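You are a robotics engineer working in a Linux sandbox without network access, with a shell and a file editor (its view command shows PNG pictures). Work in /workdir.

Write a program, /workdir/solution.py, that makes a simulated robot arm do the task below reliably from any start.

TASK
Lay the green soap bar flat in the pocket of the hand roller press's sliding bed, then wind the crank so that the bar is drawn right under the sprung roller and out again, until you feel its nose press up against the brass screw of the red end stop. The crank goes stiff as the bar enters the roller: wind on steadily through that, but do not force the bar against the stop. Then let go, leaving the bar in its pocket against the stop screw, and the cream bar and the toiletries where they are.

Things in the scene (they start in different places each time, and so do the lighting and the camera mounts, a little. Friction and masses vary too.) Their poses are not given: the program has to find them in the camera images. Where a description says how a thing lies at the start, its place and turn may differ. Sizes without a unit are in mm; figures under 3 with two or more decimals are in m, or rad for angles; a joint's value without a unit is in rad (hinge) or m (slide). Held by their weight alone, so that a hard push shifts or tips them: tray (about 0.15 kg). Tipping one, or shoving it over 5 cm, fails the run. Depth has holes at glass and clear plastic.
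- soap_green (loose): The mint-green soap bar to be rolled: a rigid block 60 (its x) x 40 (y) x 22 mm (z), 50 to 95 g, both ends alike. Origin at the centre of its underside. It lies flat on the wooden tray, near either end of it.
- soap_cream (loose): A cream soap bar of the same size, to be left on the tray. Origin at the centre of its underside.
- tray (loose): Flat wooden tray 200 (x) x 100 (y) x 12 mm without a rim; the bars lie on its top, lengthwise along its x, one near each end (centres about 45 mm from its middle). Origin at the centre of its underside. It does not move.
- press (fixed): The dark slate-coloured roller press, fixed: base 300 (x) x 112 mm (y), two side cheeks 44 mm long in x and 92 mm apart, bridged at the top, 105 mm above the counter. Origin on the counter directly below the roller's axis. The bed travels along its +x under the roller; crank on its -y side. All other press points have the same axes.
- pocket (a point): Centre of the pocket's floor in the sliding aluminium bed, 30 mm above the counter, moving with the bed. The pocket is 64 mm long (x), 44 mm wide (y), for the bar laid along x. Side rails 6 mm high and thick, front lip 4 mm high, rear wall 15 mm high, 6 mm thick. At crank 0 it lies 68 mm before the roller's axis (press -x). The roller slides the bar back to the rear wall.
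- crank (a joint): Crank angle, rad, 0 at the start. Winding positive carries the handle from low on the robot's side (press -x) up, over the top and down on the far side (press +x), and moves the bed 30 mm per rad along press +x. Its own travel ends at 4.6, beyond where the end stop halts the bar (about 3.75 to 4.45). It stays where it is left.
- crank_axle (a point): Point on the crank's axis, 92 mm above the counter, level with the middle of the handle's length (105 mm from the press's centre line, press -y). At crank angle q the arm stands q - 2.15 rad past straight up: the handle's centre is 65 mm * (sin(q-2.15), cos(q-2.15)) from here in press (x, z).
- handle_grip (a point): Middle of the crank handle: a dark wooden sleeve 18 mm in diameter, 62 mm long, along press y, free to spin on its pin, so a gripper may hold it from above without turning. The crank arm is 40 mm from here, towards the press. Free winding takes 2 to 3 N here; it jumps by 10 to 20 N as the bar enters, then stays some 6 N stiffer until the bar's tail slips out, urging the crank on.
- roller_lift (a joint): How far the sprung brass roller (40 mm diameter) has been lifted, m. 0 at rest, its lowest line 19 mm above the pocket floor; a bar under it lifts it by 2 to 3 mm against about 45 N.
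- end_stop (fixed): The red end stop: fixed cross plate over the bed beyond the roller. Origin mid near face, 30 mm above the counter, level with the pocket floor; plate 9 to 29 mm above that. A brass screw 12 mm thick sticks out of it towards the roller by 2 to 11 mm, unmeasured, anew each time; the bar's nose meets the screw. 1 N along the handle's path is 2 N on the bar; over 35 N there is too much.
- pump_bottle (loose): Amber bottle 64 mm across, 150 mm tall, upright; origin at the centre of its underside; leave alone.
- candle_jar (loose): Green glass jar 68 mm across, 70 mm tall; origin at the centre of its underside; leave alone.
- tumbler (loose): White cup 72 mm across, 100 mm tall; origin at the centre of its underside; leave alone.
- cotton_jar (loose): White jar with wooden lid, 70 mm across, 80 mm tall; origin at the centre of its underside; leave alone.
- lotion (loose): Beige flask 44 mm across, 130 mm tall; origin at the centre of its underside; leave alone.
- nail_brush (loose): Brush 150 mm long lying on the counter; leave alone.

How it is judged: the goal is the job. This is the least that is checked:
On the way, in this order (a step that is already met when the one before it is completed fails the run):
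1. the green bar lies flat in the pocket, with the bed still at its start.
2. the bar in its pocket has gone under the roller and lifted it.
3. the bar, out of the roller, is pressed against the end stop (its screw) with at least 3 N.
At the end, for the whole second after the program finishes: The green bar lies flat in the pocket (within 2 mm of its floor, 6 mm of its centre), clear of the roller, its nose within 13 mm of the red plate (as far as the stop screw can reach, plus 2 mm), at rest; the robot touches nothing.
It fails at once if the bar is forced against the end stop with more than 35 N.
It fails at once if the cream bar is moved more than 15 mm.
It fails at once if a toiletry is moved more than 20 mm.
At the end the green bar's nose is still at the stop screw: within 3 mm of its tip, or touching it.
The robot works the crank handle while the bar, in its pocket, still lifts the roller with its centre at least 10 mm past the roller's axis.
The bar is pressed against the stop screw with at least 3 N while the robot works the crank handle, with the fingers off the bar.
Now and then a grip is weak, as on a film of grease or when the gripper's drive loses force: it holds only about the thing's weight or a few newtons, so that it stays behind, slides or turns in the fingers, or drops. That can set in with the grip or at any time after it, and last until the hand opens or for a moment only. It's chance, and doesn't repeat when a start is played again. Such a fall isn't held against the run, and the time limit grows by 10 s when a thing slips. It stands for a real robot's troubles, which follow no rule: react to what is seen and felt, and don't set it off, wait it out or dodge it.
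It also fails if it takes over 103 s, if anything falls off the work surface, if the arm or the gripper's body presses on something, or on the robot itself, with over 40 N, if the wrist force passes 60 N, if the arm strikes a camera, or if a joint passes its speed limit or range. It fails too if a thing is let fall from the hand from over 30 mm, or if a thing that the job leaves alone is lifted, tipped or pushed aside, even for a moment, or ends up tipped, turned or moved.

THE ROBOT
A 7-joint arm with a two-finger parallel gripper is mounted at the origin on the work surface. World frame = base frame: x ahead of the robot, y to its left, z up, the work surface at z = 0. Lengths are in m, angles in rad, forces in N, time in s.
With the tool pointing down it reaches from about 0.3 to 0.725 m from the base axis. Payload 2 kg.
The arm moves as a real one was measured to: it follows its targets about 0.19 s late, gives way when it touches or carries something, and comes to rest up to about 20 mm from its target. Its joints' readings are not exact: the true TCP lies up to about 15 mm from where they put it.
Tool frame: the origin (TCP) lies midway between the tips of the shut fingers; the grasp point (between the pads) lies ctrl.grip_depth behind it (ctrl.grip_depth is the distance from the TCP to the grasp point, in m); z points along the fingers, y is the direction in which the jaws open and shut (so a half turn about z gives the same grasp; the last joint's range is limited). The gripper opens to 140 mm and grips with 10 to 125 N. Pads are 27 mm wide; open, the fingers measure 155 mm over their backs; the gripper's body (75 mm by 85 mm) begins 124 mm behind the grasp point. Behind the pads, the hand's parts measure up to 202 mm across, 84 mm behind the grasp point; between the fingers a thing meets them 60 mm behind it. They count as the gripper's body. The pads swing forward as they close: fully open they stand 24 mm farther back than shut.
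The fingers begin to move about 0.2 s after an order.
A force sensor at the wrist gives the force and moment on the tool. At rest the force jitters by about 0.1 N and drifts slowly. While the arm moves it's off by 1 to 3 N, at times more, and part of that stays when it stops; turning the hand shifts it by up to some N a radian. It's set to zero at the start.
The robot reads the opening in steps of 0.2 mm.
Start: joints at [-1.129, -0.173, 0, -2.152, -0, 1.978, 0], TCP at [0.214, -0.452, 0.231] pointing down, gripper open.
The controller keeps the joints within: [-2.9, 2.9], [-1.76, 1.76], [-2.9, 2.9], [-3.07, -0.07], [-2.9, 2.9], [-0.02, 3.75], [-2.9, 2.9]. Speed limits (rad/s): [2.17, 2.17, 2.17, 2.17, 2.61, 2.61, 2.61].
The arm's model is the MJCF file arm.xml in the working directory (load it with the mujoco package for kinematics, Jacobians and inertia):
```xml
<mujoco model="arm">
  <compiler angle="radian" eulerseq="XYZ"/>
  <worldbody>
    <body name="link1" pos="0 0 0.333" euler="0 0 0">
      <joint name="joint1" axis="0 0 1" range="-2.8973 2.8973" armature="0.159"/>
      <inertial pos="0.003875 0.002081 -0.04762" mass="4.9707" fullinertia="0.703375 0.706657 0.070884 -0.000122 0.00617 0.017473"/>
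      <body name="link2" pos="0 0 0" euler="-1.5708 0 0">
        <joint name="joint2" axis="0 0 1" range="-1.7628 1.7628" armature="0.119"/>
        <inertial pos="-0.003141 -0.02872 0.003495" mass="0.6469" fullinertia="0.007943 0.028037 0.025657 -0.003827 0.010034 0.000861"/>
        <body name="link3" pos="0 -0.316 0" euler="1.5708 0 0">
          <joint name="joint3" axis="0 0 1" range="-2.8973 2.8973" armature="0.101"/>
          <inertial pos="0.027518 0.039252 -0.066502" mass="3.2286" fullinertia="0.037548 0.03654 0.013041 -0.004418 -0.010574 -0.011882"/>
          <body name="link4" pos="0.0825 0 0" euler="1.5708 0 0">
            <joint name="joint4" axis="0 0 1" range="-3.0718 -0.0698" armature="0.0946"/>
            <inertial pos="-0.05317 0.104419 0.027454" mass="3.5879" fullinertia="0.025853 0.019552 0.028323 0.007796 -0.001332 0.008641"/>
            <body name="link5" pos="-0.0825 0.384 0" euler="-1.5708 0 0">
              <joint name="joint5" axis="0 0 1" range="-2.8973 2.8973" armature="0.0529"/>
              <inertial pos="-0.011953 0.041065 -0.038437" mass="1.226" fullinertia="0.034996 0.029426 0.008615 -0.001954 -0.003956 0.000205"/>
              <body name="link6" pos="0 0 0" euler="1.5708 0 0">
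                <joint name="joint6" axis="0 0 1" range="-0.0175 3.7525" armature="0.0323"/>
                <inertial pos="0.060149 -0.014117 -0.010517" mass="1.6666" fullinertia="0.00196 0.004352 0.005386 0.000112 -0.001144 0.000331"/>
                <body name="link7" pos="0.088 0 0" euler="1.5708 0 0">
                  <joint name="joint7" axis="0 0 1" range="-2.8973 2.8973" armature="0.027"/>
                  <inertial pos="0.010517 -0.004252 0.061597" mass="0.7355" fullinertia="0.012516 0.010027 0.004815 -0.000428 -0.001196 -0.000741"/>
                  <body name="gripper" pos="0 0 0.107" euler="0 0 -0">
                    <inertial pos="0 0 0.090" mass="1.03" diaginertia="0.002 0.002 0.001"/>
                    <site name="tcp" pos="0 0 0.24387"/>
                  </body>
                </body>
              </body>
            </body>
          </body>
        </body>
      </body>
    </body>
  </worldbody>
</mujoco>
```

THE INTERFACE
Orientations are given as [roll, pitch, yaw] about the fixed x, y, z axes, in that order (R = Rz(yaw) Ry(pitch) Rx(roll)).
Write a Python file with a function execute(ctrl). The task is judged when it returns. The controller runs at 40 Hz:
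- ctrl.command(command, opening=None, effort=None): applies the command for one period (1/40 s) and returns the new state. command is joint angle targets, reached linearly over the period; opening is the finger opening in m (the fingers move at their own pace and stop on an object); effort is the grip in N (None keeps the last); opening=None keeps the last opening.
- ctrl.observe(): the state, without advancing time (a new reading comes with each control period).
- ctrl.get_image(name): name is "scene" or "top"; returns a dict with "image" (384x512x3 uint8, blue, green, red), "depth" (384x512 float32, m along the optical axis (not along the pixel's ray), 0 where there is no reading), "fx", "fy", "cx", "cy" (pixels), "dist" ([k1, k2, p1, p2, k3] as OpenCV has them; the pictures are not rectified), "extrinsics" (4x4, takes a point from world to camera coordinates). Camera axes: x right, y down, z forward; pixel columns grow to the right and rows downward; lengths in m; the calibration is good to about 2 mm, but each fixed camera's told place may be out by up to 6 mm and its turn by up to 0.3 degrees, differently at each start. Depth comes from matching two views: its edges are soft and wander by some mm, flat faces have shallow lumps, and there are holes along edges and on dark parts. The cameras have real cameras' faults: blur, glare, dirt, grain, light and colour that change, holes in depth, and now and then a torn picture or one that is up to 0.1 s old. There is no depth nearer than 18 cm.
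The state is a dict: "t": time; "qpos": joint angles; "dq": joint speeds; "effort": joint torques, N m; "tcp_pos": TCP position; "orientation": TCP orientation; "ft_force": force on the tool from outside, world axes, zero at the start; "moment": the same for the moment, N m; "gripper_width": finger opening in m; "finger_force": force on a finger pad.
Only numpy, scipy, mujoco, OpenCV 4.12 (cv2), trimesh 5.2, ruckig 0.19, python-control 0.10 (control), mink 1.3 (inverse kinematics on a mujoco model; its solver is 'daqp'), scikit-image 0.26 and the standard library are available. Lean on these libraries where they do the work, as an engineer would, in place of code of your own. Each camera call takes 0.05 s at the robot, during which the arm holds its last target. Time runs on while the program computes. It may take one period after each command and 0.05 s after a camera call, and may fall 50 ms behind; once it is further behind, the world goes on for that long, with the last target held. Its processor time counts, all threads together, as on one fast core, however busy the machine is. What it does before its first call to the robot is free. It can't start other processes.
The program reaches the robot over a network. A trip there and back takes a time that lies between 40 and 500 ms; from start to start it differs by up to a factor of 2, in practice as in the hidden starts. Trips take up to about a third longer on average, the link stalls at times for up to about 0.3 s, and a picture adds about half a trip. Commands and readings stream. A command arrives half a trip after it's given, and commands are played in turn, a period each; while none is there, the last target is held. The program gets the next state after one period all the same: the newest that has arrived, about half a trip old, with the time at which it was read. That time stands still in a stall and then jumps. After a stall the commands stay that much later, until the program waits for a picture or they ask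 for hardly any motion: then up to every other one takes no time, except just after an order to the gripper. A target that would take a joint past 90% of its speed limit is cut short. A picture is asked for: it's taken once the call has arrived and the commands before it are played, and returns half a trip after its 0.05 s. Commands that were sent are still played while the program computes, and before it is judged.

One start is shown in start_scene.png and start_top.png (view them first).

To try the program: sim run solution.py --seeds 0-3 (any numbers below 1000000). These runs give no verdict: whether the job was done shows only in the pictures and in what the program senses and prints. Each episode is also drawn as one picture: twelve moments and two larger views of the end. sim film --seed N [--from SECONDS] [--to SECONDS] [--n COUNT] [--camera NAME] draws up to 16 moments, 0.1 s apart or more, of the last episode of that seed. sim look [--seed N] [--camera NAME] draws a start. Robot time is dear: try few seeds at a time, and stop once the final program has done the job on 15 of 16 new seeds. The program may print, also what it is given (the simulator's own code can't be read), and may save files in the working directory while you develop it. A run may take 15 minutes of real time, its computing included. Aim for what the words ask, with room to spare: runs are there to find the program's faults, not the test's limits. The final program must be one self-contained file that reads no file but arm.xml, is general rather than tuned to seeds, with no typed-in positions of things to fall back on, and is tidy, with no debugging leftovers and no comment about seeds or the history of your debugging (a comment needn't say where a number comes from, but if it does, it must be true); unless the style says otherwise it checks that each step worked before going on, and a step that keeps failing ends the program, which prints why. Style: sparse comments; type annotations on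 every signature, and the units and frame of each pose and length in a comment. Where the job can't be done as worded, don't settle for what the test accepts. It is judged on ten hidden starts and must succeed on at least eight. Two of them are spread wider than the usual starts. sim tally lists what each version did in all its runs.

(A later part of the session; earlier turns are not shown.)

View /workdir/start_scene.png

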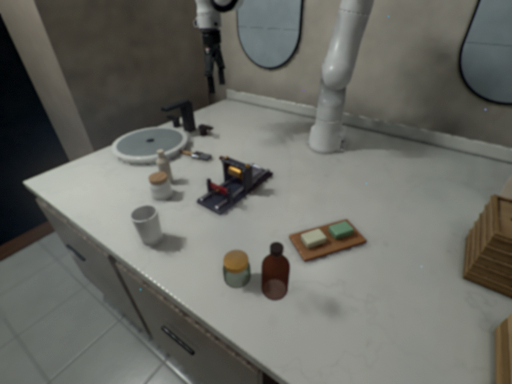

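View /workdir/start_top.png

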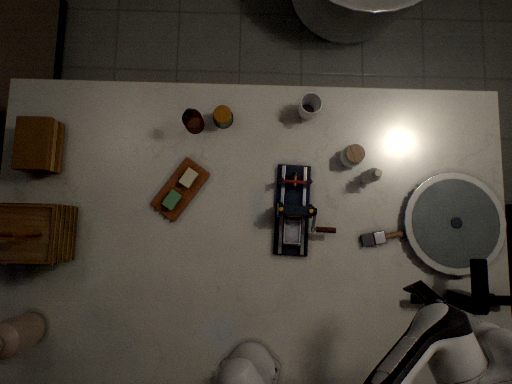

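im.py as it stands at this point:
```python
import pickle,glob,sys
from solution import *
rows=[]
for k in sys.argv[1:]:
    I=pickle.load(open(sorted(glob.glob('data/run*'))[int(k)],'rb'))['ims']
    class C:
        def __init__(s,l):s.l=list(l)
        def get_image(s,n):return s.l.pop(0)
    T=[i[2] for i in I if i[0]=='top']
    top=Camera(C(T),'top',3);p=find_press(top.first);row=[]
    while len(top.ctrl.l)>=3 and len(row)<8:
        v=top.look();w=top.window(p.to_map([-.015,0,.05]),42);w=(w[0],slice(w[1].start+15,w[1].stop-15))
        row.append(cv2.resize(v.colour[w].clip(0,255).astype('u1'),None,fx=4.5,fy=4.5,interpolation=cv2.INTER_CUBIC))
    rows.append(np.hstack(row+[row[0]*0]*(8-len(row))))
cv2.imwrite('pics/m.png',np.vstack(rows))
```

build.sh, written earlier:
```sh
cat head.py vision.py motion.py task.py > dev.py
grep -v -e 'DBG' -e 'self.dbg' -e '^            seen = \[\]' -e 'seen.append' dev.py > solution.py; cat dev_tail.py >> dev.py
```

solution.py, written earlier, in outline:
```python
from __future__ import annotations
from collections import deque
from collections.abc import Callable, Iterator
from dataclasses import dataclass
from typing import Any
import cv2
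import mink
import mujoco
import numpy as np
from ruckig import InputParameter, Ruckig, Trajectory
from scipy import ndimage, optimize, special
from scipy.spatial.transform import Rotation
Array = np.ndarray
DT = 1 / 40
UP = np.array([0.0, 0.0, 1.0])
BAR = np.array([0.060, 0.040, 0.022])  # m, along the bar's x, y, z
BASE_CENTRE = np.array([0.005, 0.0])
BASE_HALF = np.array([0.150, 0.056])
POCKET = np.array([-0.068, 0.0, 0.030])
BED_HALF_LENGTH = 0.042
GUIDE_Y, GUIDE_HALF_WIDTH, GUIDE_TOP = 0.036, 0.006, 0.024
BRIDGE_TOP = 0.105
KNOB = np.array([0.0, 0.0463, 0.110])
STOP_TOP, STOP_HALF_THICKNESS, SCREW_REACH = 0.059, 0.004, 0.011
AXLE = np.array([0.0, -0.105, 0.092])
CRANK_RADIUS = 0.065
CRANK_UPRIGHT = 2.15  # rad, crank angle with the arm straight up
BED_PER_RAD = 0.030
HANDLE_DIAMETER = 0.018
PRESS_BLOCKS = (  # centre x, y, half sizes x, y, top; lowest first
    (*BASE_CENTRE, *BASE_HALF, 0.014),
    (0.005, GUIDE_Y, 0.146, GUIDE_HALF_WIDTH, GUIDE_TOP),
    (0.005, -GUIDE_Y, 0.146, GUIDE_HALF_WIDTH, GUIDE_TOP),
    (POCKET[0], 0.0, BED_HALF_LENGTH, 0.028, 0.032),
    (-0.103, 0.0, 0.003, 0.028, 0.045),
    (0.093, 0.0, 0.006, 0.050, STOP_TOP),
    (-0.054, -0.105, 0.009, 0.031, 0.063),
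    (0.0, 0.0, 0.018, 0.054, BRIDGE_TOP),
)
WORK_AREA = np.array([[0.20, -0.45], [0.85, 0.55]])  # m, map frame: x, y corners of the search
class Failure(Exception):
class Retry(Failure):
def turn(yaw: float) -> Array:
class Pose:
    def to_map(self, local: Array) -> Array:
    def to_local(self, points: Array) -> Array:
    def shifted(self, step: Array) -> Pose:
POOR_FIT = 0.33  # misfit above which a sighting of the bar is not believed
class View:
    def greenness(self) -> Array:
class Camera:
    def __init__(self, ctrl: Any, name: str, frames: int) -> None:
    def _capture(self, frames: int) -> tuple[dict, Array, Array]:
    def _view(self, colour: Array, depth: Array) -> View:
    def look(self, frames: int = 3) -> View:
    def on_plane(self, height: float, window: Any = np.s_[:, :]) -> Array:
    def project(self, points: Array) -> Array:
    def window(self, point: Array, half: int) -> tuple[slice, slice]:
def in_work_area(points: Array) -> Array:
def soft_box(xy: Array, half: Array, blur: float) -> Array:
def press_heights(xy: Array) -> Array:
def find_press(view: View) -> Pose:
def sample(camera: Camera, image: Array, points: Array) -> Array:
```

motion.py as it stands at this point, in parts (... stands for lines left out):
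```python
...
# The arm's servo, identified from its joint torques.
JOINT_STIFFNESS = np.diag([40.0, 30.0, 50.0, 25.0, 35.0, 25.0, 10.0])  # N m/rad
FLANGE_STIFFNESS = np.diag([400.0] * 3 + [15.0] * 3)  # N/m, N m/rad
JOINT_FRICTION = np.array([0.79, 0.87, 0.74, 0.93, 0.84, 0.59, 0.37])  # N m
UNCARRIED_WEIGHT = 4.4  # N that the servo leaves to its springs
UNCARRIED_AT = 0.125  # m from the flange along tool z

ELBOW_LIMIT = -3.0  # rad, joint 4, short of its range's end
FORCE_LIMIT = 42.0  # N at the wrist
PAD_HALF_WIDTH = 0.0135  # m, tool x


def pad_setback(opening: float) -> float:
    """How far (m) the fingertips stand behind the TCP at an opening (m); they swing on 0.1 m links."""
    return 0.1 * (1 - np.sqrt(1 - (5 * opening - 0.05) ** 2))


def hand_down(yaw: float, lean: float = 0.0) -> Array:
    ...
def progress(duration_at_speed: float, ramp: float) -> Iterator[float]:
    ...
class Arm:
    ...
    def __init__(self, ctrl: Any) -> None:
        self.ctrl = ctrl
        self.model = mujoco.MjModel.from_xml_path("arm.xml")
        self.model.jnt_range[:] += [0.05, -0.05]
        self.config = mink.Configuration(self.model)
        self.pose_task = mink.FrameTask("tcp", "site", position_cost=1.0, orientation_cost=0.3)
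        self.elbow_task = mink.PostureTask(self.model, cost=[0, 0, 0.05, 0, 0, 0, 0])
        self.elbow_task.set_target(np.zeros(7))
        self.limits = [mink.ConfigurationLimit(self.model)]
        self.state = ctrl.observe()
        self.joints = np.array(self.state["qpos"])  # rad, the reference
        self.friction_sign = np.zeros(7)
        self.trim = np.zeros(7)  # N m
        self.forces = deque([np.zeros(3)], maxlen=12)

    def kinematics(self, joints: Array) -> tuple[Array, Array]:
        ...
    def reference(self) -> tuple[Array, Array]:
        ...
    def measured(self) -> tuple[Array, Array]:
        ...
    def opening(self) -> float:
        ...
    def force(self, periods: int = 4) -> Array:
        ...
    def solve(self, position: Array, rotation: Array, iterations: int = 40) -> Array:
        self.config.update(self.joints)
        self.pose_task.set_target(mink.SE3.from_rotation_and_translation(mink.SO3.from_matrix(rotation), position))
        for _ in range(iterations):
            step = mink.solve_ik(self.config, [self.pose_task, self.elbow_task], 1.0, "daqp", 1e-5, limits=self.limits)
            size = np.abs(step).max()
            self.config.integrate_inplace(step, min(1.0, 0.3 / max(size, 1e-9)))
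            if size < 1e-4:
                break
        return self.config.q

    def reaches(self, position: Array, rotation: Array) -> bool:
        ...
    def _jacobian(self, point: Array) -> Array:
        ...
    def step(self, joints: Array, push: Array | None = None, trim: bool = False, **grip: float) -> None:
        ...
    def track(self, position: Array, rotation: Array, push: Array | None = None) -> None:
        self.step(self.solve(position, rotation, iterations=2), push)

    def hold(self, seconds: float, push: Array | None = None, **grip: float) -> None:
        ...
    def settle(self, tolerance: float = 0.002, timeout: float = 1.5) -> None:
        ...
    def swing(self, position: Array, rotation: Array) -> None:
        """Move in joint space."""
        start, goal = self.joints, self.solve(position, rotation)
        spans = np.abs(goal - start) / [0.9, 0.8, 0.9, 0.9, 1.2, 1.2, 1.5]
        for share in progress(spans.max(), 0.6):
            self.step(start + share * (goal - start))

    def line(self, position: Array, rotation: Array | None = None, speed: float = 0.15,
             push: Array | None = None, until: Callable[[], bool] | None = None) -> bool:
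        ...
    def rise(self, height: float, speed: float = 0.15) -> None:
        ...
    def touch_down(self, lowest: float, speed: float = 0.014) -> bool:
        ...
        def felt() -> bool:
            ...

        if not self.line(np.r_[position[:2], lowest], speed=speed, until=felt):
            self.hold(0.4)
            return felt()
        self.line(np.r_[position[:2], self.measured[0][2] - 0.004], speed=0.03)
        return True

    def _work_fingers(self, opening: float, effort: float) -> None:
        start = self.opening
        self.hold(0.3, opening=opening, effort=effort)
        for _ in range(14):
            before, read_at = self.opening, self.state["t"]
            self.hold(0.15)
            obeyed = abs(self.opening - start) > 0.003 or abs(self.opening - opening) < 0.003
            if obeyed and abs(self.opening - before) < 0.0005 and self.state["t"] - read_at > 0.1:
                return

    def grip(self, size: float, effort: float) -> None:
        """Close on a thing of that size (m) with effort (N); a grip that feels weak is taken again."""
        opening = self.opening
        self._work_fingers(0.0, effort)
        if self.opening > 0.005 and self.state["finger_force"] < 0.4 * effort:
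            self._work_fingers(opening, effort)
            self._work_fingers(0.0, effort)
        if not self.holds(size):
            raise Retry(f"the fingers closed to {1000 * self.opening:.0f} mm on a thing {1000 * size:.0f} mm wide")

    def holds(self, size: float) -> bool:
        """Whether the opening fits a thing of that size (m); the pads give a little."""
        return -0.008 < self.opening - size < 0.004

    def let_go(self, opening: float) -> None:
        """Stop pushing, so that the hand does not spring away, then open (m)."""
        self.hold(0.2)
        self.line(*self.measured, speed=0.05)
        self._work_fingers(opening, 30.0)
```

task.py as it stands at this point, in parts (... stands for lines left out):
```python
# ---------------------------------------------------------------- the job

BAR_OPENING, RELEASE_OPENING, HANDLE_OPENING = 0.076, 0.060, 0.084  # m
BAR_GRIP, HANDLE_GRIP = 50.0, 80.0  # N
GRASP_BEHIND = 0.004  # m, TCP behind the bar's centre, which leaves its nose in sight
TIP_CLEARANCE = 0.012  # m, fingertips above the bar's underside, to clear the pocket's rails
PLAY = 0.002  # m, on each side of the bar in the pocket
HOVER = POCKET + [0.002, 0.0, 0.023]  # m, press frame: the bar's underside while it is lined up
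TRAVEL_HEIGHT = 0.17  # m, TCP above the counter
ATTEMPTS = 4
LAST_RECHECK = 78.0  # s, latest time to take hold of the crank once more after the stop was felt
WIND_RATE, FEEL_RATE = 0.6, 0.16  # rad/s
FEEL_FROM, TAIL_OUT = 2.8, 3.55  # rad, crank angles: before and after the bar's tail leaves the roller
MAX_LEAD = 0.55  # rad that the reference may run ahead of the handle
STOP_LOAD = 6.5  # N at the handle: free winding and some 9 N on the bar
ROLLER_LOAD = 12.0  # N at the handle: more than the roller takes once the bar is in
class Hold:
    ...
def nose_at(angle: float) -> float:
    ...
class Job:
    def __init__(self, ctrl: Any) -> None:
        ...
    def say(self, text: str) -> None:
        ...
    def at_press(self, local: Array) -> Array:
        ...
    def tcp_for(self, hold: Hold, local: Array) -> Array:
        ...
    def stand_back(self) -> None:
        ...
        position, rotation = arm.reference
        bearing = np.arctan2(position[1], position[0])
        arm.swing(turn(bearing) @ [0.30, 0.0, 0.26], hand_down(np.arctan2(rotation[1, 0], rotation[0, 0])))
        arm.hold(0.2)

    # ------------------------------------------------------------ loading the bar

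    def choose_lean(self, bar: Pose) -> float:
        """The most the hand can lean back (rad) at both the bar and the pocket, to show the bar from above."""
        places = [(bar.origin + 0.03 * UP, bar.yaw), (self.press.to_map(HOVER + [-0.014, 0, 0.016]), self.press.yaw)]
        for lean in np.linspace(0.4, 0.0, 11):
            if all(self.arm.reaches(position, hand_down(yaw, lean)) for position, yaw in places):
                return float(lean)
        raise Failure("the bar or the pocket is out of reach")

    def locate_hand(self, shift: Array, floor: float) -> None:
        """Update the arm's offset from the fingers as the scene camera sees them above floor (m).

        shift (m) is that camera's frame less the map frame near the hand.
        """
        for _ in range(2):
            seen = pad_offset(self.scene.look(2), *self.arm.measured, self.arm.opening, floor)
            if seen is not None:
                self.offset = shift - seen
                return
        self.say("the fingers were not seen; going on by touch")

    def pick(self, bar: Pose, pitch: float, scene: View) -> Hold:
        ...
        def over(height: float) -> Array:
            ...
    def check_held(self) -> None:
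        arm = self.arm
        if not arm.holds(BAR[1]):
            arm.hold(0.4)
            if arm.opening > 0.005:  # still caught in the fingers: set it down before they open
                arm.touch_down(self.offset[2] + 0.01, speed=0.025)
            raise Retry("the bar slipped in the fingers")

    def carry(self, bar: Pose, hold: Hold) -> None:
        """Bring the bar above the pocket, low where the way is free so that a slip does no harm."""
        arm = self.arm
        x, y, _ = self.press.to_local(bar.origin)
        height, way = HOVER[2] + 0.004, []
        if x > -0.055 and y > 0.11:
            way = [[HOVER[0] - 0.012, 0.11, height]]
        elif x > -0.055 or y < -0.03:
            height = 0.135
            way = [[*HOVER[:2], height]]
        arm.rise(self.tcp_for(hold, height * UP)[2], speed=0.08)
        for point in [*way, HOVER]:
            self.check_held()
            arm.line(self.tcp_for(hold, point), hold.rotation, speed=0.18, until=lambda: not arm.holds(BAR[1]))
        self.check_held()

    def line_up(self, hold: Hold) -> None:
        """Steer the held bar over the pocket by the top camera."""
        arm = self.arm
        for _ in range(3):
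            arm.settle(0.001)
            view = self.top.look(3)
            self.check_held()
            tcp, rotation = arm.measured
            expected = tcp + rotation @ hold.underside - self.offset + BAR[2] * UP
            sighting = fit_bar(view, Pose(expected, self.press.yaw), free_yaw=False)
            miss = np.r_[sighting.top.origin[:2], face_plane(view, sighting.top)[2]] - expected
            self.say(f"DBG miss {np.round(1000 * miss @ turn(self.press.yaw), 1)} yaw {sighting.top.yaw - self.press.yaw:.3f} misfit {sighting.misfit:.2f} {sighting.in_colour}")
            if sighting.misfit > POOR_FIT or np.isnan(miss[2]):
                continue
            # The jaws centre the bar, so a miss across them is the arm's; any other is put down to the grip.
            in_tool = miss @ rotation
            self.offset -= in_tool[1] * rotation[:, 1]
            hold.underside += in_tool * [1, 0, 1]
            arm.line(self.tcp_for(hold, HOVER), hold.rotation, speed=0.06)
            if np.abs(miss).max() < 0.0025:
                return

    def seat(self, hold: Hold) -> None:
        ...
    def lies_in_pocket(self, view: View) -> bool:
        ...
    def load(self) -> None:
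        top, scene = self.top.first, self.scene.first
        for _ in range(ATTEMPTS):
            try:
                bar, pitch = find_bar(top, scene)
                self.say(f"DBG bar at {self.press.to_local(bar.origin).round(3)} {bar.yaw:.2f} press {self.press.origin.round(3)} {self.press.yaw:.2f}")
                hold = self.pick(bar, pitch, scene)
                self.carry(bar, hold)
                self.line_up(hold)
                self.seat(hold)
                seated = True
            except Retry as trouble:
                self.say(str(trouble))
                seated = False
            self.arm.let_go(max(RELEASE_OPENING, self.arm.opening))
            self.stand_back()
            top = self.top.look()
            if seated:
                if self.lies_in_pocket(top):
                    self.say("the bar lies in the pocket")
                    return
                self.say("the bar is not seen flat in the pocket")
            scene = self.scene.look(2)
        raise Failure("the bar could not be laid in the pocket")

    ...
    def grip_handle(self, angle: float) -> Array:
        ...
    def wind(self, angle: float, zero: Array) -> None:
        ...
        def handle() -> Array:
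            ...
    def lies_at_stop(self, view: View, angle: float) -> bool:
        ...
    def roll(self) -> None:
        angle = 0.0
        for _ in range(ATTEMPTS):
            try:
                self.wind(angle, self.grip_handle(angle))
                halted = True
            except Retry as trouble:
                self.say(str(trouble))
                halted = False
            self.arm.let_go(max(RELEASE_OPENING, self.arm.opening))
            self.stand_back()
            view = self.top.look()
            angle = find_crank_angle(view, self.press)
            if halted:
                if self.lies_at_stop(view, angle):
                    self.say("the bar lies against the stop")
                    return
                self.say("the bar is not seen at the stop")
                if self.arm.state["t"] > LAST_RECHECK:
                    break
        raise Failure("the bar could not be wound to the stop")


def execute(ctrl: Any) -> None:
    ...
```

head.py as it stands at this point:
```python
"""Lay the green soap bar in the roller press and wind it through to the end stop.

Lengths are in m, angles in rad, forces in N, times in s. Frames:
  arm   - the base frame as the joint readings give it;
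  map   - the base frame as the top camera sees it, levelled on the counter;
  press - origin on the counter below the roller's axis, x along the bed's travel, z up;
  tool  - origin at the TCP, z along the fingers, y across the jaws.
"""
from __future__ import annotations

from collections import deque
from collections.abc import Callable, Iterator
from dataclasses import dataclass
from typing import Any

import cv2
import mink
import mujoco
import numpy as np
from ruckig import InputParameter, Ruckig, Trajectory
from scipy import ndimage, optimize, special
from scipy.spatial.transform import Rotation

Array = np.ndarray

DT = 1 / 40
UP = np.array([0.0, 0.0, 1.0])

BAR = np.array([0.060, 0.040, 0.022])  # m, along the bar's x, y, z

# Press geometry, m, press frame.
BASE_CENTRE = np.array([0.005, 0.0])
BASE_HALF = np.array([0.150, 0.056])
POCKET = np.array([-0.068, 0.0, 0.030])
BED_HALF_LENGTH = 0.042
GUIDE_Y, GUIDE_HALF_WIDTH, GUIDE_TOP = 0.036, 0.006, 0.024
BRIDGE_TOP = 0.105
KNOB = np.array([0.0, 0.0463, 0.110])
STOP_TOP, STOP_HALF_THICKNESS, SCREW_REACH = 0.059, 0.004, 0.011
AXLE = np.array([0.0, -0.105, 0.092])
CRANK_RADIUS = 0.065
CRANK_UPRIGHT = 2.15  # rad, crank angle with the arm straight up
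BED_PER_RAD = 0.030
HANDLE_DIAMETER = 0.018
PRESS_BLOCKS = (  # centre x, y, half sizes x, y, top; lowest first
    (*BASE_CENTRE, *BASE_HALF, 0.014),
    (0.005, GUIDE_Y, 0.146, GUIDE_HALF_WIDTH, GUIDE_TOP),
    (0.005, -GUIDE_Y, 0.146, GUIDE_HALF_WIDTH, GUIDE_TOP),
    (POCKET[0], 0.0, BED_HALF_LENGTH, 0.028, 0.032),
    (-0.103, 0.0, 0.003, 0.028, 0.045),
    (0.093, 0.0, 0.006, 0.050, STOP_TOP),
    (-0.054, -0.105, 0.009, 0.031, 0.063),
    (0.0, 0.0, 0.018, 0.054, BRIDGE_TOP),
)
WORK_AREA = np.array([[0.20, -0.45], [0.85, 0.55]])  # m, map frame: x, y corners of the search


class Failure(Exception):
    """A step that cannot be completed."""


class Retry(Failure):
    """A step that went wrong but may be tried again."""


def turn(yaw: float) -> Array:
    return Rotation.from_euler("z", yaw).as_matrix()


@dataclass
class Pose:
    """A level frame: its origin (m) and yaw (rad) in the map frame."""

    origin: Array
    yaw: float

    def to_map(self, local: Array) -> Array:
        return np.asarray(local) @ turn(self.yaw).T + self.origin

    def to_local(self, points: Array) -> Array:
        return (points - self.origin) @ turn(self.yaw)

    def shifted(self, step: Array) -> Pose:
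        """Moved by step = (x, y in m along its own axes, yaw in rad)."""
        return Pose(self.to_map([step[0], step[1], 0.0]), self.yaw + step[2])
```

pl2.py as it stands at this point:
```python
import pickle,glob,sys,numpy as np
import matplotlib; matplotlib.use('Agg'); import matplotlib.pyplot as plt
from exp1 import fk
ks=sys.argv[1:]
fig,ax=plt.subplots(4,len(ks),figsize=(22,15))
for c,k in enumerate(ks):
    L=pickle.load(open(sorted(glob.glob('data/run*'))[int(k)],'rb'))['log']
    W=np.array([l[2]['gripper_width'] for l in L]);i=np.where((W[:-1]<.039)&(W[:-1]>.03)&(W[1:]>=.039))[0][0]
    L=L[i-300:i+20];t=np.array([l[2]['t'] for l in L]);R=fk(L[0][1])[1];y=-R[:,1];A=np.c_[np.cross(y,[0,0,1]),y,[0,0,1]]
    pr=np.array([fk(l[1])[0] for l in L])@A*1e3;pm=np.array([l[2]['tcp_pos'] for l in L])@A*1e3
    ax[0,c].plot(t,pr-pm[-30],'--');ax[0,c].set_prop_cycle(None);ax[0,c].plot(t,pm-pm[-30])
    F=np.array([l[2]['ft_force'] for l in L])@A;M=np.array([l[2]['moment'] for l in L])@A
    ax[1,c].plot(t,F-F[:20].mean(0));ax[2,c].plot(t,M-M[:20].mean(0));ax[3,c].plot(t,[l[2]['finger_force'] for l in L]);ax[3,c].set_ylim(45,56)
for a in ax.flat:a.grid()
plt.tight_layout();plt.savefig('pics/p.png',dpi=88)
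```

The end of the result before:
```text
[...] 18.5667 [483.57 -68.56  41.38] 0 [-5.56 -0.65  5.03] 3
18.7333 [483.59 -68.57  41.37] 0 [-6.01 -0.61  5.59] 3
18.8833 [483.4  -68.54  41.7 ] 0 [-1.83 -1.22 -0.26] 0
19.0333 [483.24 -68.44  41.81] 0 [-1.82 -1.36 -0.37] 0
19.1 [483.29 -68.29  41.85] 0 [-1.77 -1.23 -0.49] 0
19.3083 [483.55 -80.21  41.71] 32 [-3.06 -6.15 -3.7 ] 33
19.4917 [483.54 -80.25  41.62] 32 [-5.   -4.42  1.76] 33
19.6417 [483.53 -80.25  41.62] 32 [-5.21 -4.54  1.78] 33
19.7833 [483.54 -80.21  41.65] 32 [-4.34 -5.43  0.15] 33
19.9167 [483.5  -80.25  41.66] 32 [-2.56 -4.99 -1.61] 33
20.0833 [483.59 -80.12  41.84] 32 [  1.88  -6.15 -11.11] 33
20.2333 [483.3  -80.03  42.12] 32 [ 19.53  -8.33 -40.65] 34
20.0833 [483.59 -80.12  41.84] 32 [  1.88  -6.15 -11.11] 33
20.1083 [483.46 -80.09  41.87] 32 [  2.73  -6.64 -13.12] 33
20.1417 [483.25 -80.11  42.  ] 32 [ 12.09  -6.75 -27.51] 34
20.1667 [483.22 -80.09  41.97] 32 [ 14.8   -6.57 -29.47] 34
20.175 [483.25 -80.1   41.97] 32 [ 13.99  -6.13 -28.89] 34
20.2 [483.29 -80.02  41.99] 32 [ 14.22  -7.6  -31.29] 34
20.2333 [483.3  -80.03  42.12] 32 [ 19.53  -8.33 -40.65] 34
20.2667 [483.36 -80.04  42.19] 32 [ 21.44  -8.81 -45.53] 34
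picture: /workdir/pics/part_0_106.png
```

```bash
cd /workdir; python - <<'E'
m=open('motion.py').read()
m=m.replace("""        self.elbow_task = mink.PostureTask(self.model, cost=[0, 0, 0.05, 0, 0, 0, 0])
        self.elbow_task.set_target(np.zeros(7))""","""        # Sharing sideways lean between joints 3 and 5 keeps the wrist from flipping when it is nearly straight.
        posture = mink.PostureTask(self.model, cost=[0, 0, 0.006, 0, 0.004, 0, 0])
        posture.set_target(np.zeros(7))
        self.tasks = [self.pose_task, posture]""")
m=m.replace("""mink.solve_ik(self.config, [self.pose_task, self.elbow_task], 1.0, "daqp", 1e-5, limits=self.limits)""","""mink.solve_ik(self.config, self.tasks, 1.0, "daqp", 2e-5, limits=self.limits)""")
m=m.replace("""        self.step(self.solve(position, rotation, iterations=2), push)
""","""        \"\"\"Go on to the next pose of a path, taking more periods if the joints need them.\"\"\"
        goal = self.solve(position, rotation, iterations=2)
        periods = max(1, int(np.ceil(np.max(np.abs(goal - self.joints) / JOINT_SPEED) / DT)))
        for joints in np.linspace(self.joints, goal, periods + 1)[1:]:
            self.step(joints, push)
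""")
m=m.replace("[0.9, 0.8, 0.9, 0.9, 1.2, 1.2, 1.5]","JOINT_SPEED")
m=m.replace("ELBOW_LIMIT = -3.0  # rad, joint 4, short of its range's end","JOINT_SPEED = np.array([0.9, 0.8, 0.9, 0.9, 1.2, 1.2, 1.4])  # rad/s\nELBOW_LIMIT = -2.98  # rad, joint 4, short of its range's end")
a=m.index('    def _work_fingers');b=m.index('    def grip(')
m=m[:a]+'''    def await_fingers(self, ready: Callable[[], bool] = lambda: True) -> None:
        """Wait, at most 2 s, until fresh readings show the fingers at rest and ready() holds."""
        for _ in range(14):
            before, read_at = self.opening, self.state["t"]
            self.hold(0.15)
            if abs(self.opening - before) < 0.0005 and self.state["t"] - read_at > 0.1 and ready():
                return

    def _work_fingers(self, opening: float, effort: float) -> None:
        start = self.opening
        self.hold(0.3, opening=opening, effort=effort)
        self.await_fingers(lambda: abs(self.opening - start) > 0.003 or abs(self.opening - opening) < 0.003)

    @property
    def shut(self) -> bool:
        return self.opening < 0.005

'''+m[b:]
m=m.replace("if self.opening > 0.005 and self.state","if not self.shut and self.state")
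a=m.index('    def let_go')
m=m[:a]+'''    def let_go(self) -> None:
        """Stop pushing, so that the hand does not spring away, then open if anything is held."""
        self.hold(0.2)
        self.line(*self.measured, speed=0.05)
        if self.shut or self.opening >= RELEASE_OPENING:
            return
        self._work_fingers(RELEASE_OPENING, 30.0)
        if self.opening < RELEASE_OPENING - 0.003:  # the fingers' backs press on something
            self._work_fingers(self.opening - 0.004, 30.0)


'''
m=m.replace("PAD_HALF_WIDTH = 0.0135  # m, tool x","PAD_HALF_WIDTH = 0.0135  # m, tool x\nRELEASE_OPENING = 0.060  # m")
open('motion.py','w').write(m)
t=open('task.py').read()
t=t.replace("BAR_OPENING, RELEASE_OPENING, HANDLE_OPENING = 0.076, 0.060, 0.084","BAR_OPENING, HANDLE_OPENING = 0.076, 0.084")
t=t.replace("let_go(max(RELEASE_OPENING, self.arm.opening))","let_go()")
t=t.replace("""            arm.hold(0.4)
            if arm.opening > 0.005:  # still""","""            arm.await_fingers()
            if not arm.shut:  # still""")
a=t.index('    def choose_lean');b=t.index('    def locate_hand')
t=t[:a]+'''    def route(self, bar: Pose) -> list[Array]:
        """Press points (m) for the bar's underside, low where the way is free so that a slip does no harm."""
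        x, y, _ = self.press.to_local(bar.origin)
        low, high = HOVER[2] + 0.004, BRIDGE_TOP + 0.03
        if x > -0.055 and y > 0.11:
            way = [[x, y, low], [HOVER[0] - 0.012, 0.11, low]]
        elif x > -0.055 or y < -0.03:
            way = [[x, y, high], [*HOVER[:2], high]]
        else:
            way = [[x, y, low]]
        return [*np.array(way), HOVER]

    def choose_lean(self, bar: Pose) -> float:
        """The most the hand can lean back (rad) all along the route, to show the bar to the top camera."""
        route = self.route(bar)
        places = [(route[0], bar.yaw)]
        places += [(point, self.press.yaw) for point in np.linspace(route[-2], route[-1], 4)[1:]]
        for lean in np.linspace(0.4, 0.0, 11):
            if all(self.arm.reaches(self.press.to_map(point + [-0.012, 0.0, 0.018]), hand_down(yaw, lean))
                   for point, yaw in places):
                return float(lean)
        raise Failure("the bar or the pocket is out of reach")

'''+t[b:]
a=t.index('    def carry');b=t.index('    def line_up')
t=t[:a]+'''    def carry(self, bar: Pose, hold: Hold) -> None:
        arm = self.arm
        start, *way = self.route(bar)
        arm.rise(self.tcp_for(hold, start)[2], speed=0.08)
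        for point in way:
            self.check_held()
            arm.line(self.tcp_for(hold, point), hold.rotation, speed=0.18, until=lambda: not arm.holds(BAR[1]))
        self.check_held()

'''+t[b:]
open('task.py','w').write(t)
E
sh build.sh; cat > t7.py <<'E'
import time
from solution import *
import solution as S
np.set_printoptions(precision=2,suppress=True,linewidth=170)
rng=np.random.default_rng(1)
class C:
    def __init__(s):s.q=np.array([-1.129, -0.173, 0, -2.152, -0, 1.978, 0]);s.n=0;s.Q=[];s.cmd=[]
    def observe(s):return dict(qpos=s.q,t=s.n/40,dq=np.zeros(7),ft_force=np.zeros(3),gripper_width=.037)
    def command(s,q,**k):s.q=j.arm.joints.copy();s.n+=1;s.Q.append(s.q);s.cmd.append(q);return s.observe()
for n in range(40):
    j=Job.__new__(Job);c=C();j.arm=a=Arm(c);j.offset=np.zeros(3)
    j.press=Pose(np.array([rng.uniform(.44,.65),rng.uniform(-.2,.08),0]),rng.uniform(-.3,.3))
    bar=Pose(np.array([rng.uniform(.32,.62),rng.uniform(max(.15,j.press.origin[1]+.17),.43),.034]),rng.uniform(-.8,.8))
    t=time.process_time();lean=j.choose_lean(bar);tl=time.process_time()-t
    errs=[]
    def chk(p):errs.append(np.linalg.norm(a.reference[0]-p)*1e3)
    t=time.process_time()
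    a.swing(bar.origin+[0,0,.136],hand_down(bar.yaw,lean));chk(bar.origin+[0,0,.136]);a.line(bar.origin,speed=.2);chk(bar.origin)
    h=Hold(np.array([0.,0,.018]),hand_down(j.press.yaw,lean));j.carry(bar,h);chk(j.tcp_for(h,HOVER));re=Rotation.from_matrix(a.reference[1]@h.rotation.T).magnitude()
    a.line(j.tcp_for(h,POCKET));n1=c.n;j.stand_back()
    R=hand_down(j.press.yaw-np.pi/2);a.swing(j.at_press([-.054,-.105,.15]),R)
    for q in np.linspace(0,4.5,200):p=j.at_press(AXLE+CRANK_RADIUS*spoke(q)-[0,0,.02]);a.line(p) if q==0 else a.track(p,R)
    chk(p);j.stand_back()
    Q=np.array(c.Q);v=abs(np.diff(c.cmd,axis=0))*40/([2.17]*4+[2.61]*3)
    print(j.press.origin[:2],bar.origin[:2],f"{lean:.2f} {tl:.2f}s err",np.array(errs),f"{re:.4f}",'absq',abs(Q).max(0)[2:],'v',v.max().round(2),n1/40,c.n/40,f"{(time.process_time()-t)/c.n*1e3:.1f}ms")
E
OMP_NUM_THREADS=1 python t7.py
```

```text
[0.55 0.07] [0.6 0.3] 0.40 0.02s err [0.01 0.02 0.08 0.  ] 0.0005 absq [0.17 2.81 0.82 2.98 1.74] v 0.54 7.325 20.7 0.5ms
[ 0.61 -0.09] [0.33 0.36] 0.40 0.02s err [0.01 0.07 0.04 0.  ] 0.0004 absq [0.21 2.93 0.88 3.05 1.66] v 0.46 8.5 22.525 0.5ms
[0.51 0.02] [0.46 0.22] 0.36 0.03s err [0.01 0.06 0.02 0.  ] 0.0002 absq [0.16 2.97 0.77 3.05 1.53] v 0.54 6.375 19.45 0.5ms
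[ 0.48 -0.13] [0.4  0.29] 0.24 0.03s err [0.   0.   0.01 0.  ] 0.0001 absq [0.08 2.99 0.29 2.87 1.05] v 0.54 8.25 21.35 0.4ms
[0.64 0.  ] [0.4  0.21] 0.40 0.01s err [0.01 0.34 0.   0.  ] 0.0001 absq [0.35 2.92 0.83 3.12 1.41] v 0.46 7.225 21.35 0.4ms
[ 0.55 -0.17] [0.55 0.32] 0.40 0.01s err [0.   0.02 0.07 0.  ] 0.0005 absq [0.19 2.92 0.84 3.02 1.2 ] v 0.46 8.575 22.425 0.4ms
[ 0.45 -0.05] [0.34 0.33] 0.16 0.06s err [0. 0. 0. 0.] 0.0000 absq [0.01 2.95 0.09 2.75 1.29] v 0.54 7.775 20.475 0.5ms
[ 0.56 -0.13] [0.47 0.29] 0.40 0.01s err [0.   0.08 0.06 0.  ] 0.0005 absq [0.2  2.92 0.84 3.09 1.28] v 0.46 8.25 22.1 0.5ms
[0.47 0.03] [0.56 0.24] 0.20 0.04s err [0. 0. 0. 0.] 0.0000 absq [0.03 2.93 0.08 2.79 1.34] v 0.54 7.475 20.3 0.5ms
[ 0.48 -0.18] [0.58 0.4 ] 0.32 0.02s err [0.   0.01 0.03 0.  ] 0.0002 absq [0.15 3.02 0.58 2.89 1.24] v 0.52 9.775 23.05 0.5ms
[ 0.5 -0.2] [0.54 0.38] 0.36 0.01s err [0.01 0.01 0.05 0.  ] 0.0003 absq [0.18 3.02 0.7  2.96 1.47] v 0.5 9.45 22.875 0.3ms
[ 0.49 -0.02] [0.61 0.19] 0.20 0.02s err [0. 0. 0. 0.] 0.0000 absq [0.04 2.94 0.13 2.78 1.19] v 0.54 7.625 20.575 0.3ms
[ 0.63 -0.08] [0.33 0.34] 0.40 0.01s err [0.   0.33 0.04 0.  ] 0.0004 absq [0.32 2.97 0.56 3.17 1.26] v 0.51 8.475 22.625 0.3ms
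[0.61 0.05] [0.39 0.38] 0.40 0.01s err [0.01 0.02 0.   0.  ] 0.0001 absq [0.08 2.71 0.72 3.1  1.91] v 0.53 8.275 22.175 0.2ms
[ 0.61 -0.18] [0.37 0.26] 0.32 0.01s err [0.01 0.04 0.02 0.  ] 0.0002 absq [0.12 2.89 0.65 2.9  1.58] v 0.42 8.2 22.8 0.2ms
[ 0.59 -0.15] [0.32 0.22] 0.24 0.02s err [0.   0.03 0.   0.  ] 0.0001 absq [0.12 2.94 0.39 2.8  1.25] v 0.44 7.8 21.725 0.3ms
[ 0.46 -0.02] [0.54 0.33] 0.20 0.02s err [0. 0. 0. 0.] 0.0000 absq [0.05 2.96 0.22 2.79 1.39] v 0.54 8.1 20.85 0.3ms
[ 0.62 -0.02] [0.42 0.3 ] 0.40 0.01s err [0.01 0.03 0.05 0.  ] 0.0005 absq [0.1  2.75 0.72 3.04 1.87] v 0.54 8.375 22.5 0.3ms
[ 0.65 -0.13] [0.34 0.22] 0.24 0.01s err [0.   0.01 0.   0.  ] 0.0000 absq [0.05 2.95 0.11 2.91 1.38] v 0.42 7.75 22.275 0.2ms
[ 0.59 -0.16] [0.45 0.34] 0.40 0.01s err [0.01 0.05 0.05 0.  ] 0.0005 absq [0.15 2.84 0.8  3.05 1.51] v 0.46 8.35 22.325 0.3ms
[0.56 0.04] [0.43 0.31] 0.40 0.01s err [0.01 0.05 0.02 0.  ] 0.0002 absq [0.15 2.86 0.82 3.13 1.66] v 0.54 7.625 21.175 0.3ms
[ 0.46 -0.14] [0.41 0.24] 0.20 0.03s err [0.   0.01 0.   0.  ] 0.0000 absq [0.03 2.91 0.23 2.79 1.24] v 0.54 7.45 20.375 0.3ms
[0.64 0.02] [0.55 0.33] 0.40 0.01s err [0.   0.01 0.03 0.  ] 0.0004 absq [0.1  2.65 0.45 3.04 1.29] v 0.45 7.625 21.875 0.3ms
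[ 0.58 -0.06] [0.47 0.21] 0.40 0.01s err [0.01 0.04 0.05 0.  ] 0.0004 absq [0.11 2.75 0.77 3.07 1.81] v 0.51 6.8 20.35 0.3ms
[0.55 0.02] [0.55 0.32] 0.40 0.01s err [0.01 0.02 0.05 0.  ] 0.0004 absq [0.23 2.89 0.7  3.11 1.67] v 0.54 7.675 20.975 0.3ms
[ 0.64 -0.09] [0.57 0.18] 0.40 0.01s err [0.   0.01 0.   0.  ] 0.0000 absq [0.07 2.61 0.14 3.07 1.41] v 0.45 6.55 20.75 0.3ms
[ 0.48 -0.09] [0.57 0.26] 0.28 0.01s err [0.   0.01 0.   0.  ] 0.0000 absq [0.06 2.97 0.23 2.93 1.36] v 0.54 7.775 20.725 0.3ms
[ 0.57 -0.01] [0.41 0.27] 0.40 0.01s err [0.   0.25 0.01 0.  ] 0.0001 absq [0.16 2.89 0.68 3.14 1.39] v 0.53 7.3 20.875 0.4ms
[0.48 0.08] [0.43 0.36] 0.28 0.02s err [0.   0.01 0.   0.  ] 0.0000 absq [0.08 2.97 0.47 2.93 1.39] v 0.54 7.775 20.725 0.3ms
[ 0.52 -0.06] [0.47 0.42] 0.40 0.01s err [0.01 0.02 0.04 0.  ] 0.0003 absq [0.29 2.96 0.72 3.12 1.68] v 0.54 8.35 21.525 0.3ms
[ 0.6  -0.08] [0.59 0.15] 0.40 0.01s err [0.01 0.04 0.01 0.  ] 0.0002 absq [0.14 2.73 0.68 3.11 1.46] v 0.47 6.85 20.6 0.3ms
[ 0.65 -0.13] [0.5  0.38] 0.40 0.01s err [0.01 0.04 0.04 0.  ] 0.0004 absq [0.17 2.7  0.67 3.02 1.09] v 0.41 8.9 23.675 0.3ms
[0.52 0.01] [0.45 0.27] 0.40 0.01s err [0.01 0.08 0.07 0.  ] 0.0004 absq [0.3  2.93 0.88 3.04 1.69] v 0.54 6.725 19.75 0.3ms
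[ 0.47 -0.14] [0.44 0.37] 0.20 0.02s err [0. 0. 0. 0.] 0.0001 absq [0.05 2.96 0.23 2.76 1.11] v 0.54 8.925 21.925 0.3ms
[0.62 0.01] [0.41 0.37] 0.40 0.01s err [0.01 0.02 0.01 0.  ] 0.0002 absq [0.08 2.72 0.72 3.09 1.85] v 0.54 8.375 22.375 0.3ms
[0.46 0.07] [0.55 0.34] 0.20 0.04s err [0. 0. 0. 0.] 0.0000 absq [0.05 2.96 0.18 2.78 1.48] v 0.54 7.85 20.55 0.3ms
[ 0.45 -0.15] [0.49 0.19] 0.16 0.03s err [0. 0. 0. 0.] 0.0001 absq [0.04 2.98 0.16 2.7  1.03] v 0.54 7.75 20.65 0.3ms
[ 0.47 -0.06] [0.54 0.23] 0.24 0.02s err [0.   0.01 0.   0.  ] 0.0000 absq [0.06 2.96 0.36 2.85 1.46] v 0.54 7.475 20.275 0.4ms
[ 0.45 -0.15] [0.48 0.28] 0.20 0.03s err [0. 0. 0. 0.] 0.0000 absq [0.03 2.94 0.11 2.79 1.26] v 0.54 8.15 21.025 0.4ms
[0.64 0.02] [0.57 0.42] 0.40 0.01s err [0.   0.01 0.01 0.  ] 0.0002 absq [0.13 2.63 0.62 3.07 1.8 ] v 0.53 8.725 22.9 0.3ms
```

```bash
cd /workdir; python - <<'E'
t=open('task.py').read()
t=t.replace("[(point, self.press.yaw) for point in np.linspace(route[-2], route[-1], 4)[1:]]","[(point, self.press.yaw) for leg in pairwise(route) for point in np.linspace(*leg, 4)[1:]]")
open('task.py','w').write(t)
h=open('head.py').read()
h=h.replace("from typing","from itertools import pairwise\nfrom typing");open('head.py','w').write(h)
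E
sh build.sh; mk(){ (cat dev.py; echo "DROP_Y=$2;DROP_A=$3"; cat fault_tail.py) > $1; }
mk f1.py 0.16 9; sim run f1.py --seeds 106;  python im.py -1
for s in $(seq 200 247); do p=$(sim look --seed $s --camera top | awk '{print $2}'); mv $p pics/L$s.png; done; python -c "
import cv2,numpy as np
I=[cv2.putText(cv2.imread(f'pics/L{s}.png')[90:300,120:370].copy(),str(s),(2,205),0,.6,(0,0,255),2) for s in range(200,248)]
cv2.imwrite('pics/p.png',np.vstack([np.hstack(I[i:i+8]) for i in range(0,48,8)]))"
```

View /workdir/pics/m.png

View /workdir/pics/p.png

```text
seed 106: ran (90.97 s, 1.04 s of it while the program computed)
  peaks (forces smoothed over 0.04 s; joint_speed as a share of its limit): {'wrist_N': 22.8, 'joint_speed': 0.52}
  printed:
      0.0 s  DBG bar at [-0.081  0.284  0.034] 0.43 press [ 0.548 -0.082  0.   ] -0.01
     10.3 s  DBG offset [4.5 4.9 4.8] tips 1.5 lean 0.40 pitch 0.00
     13.5 s  the bar slipped in the fingers
     16.5 s  DBG bar at [-0.079  0.286  0.033] 0.37 press [ 0.548 -0.082  0.   ] -0.01
     24.9 s  DBG offset [3.9 5.4 0.6] tips 6.7 lean 0.40 pitch 0.00
    FAULT ('b', 0.05) 29.35
     32.9 s  the bar slipped in the fingers
     36.2 s  DBG bar at [-0.077  0.146  0.02 ] 0.91 press [ 0.548 -0.082  0.   ] -0.01
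     44.8 s  DBG offset [4.7 0.1 4.2] tips 3.3 lean 0.40 pitch 0.00
     50.6 s  DBG miss [-1.1 -0.6  0.7] yaw 0.000 misfit 0.09 True
     56.8 s  DBG seat [[2.7, 2.6, 0.7], [2.6, -1.8, 0.5], [2.7, -0.3, 0.5]] 50.3
     60.6 s  DBG lies [-1.5 -0.1] yaw -0.028 z 51.9 0.06
     60.6 s  the bar lies in the pocket
     63.8 s  DBG before [4.7 0.7 7.5]
     63.8 s  DBG after [ 6.4 -7.3  8.6]
     68.0 s  DBG handle [-0.8 -0.1  1.9]
     83.8 s  the crank halted at 4.29 rad, with 8.3 N on the handle
     88.7 s  DBG gap 4.1 crank 4.30 z 51.2
     88.7 s  the bar lies against the stop
    data/run_1799227288.86.pkl
seed 106 drawn, picture: /workdir/pics/film_24_106.png
1 run
```

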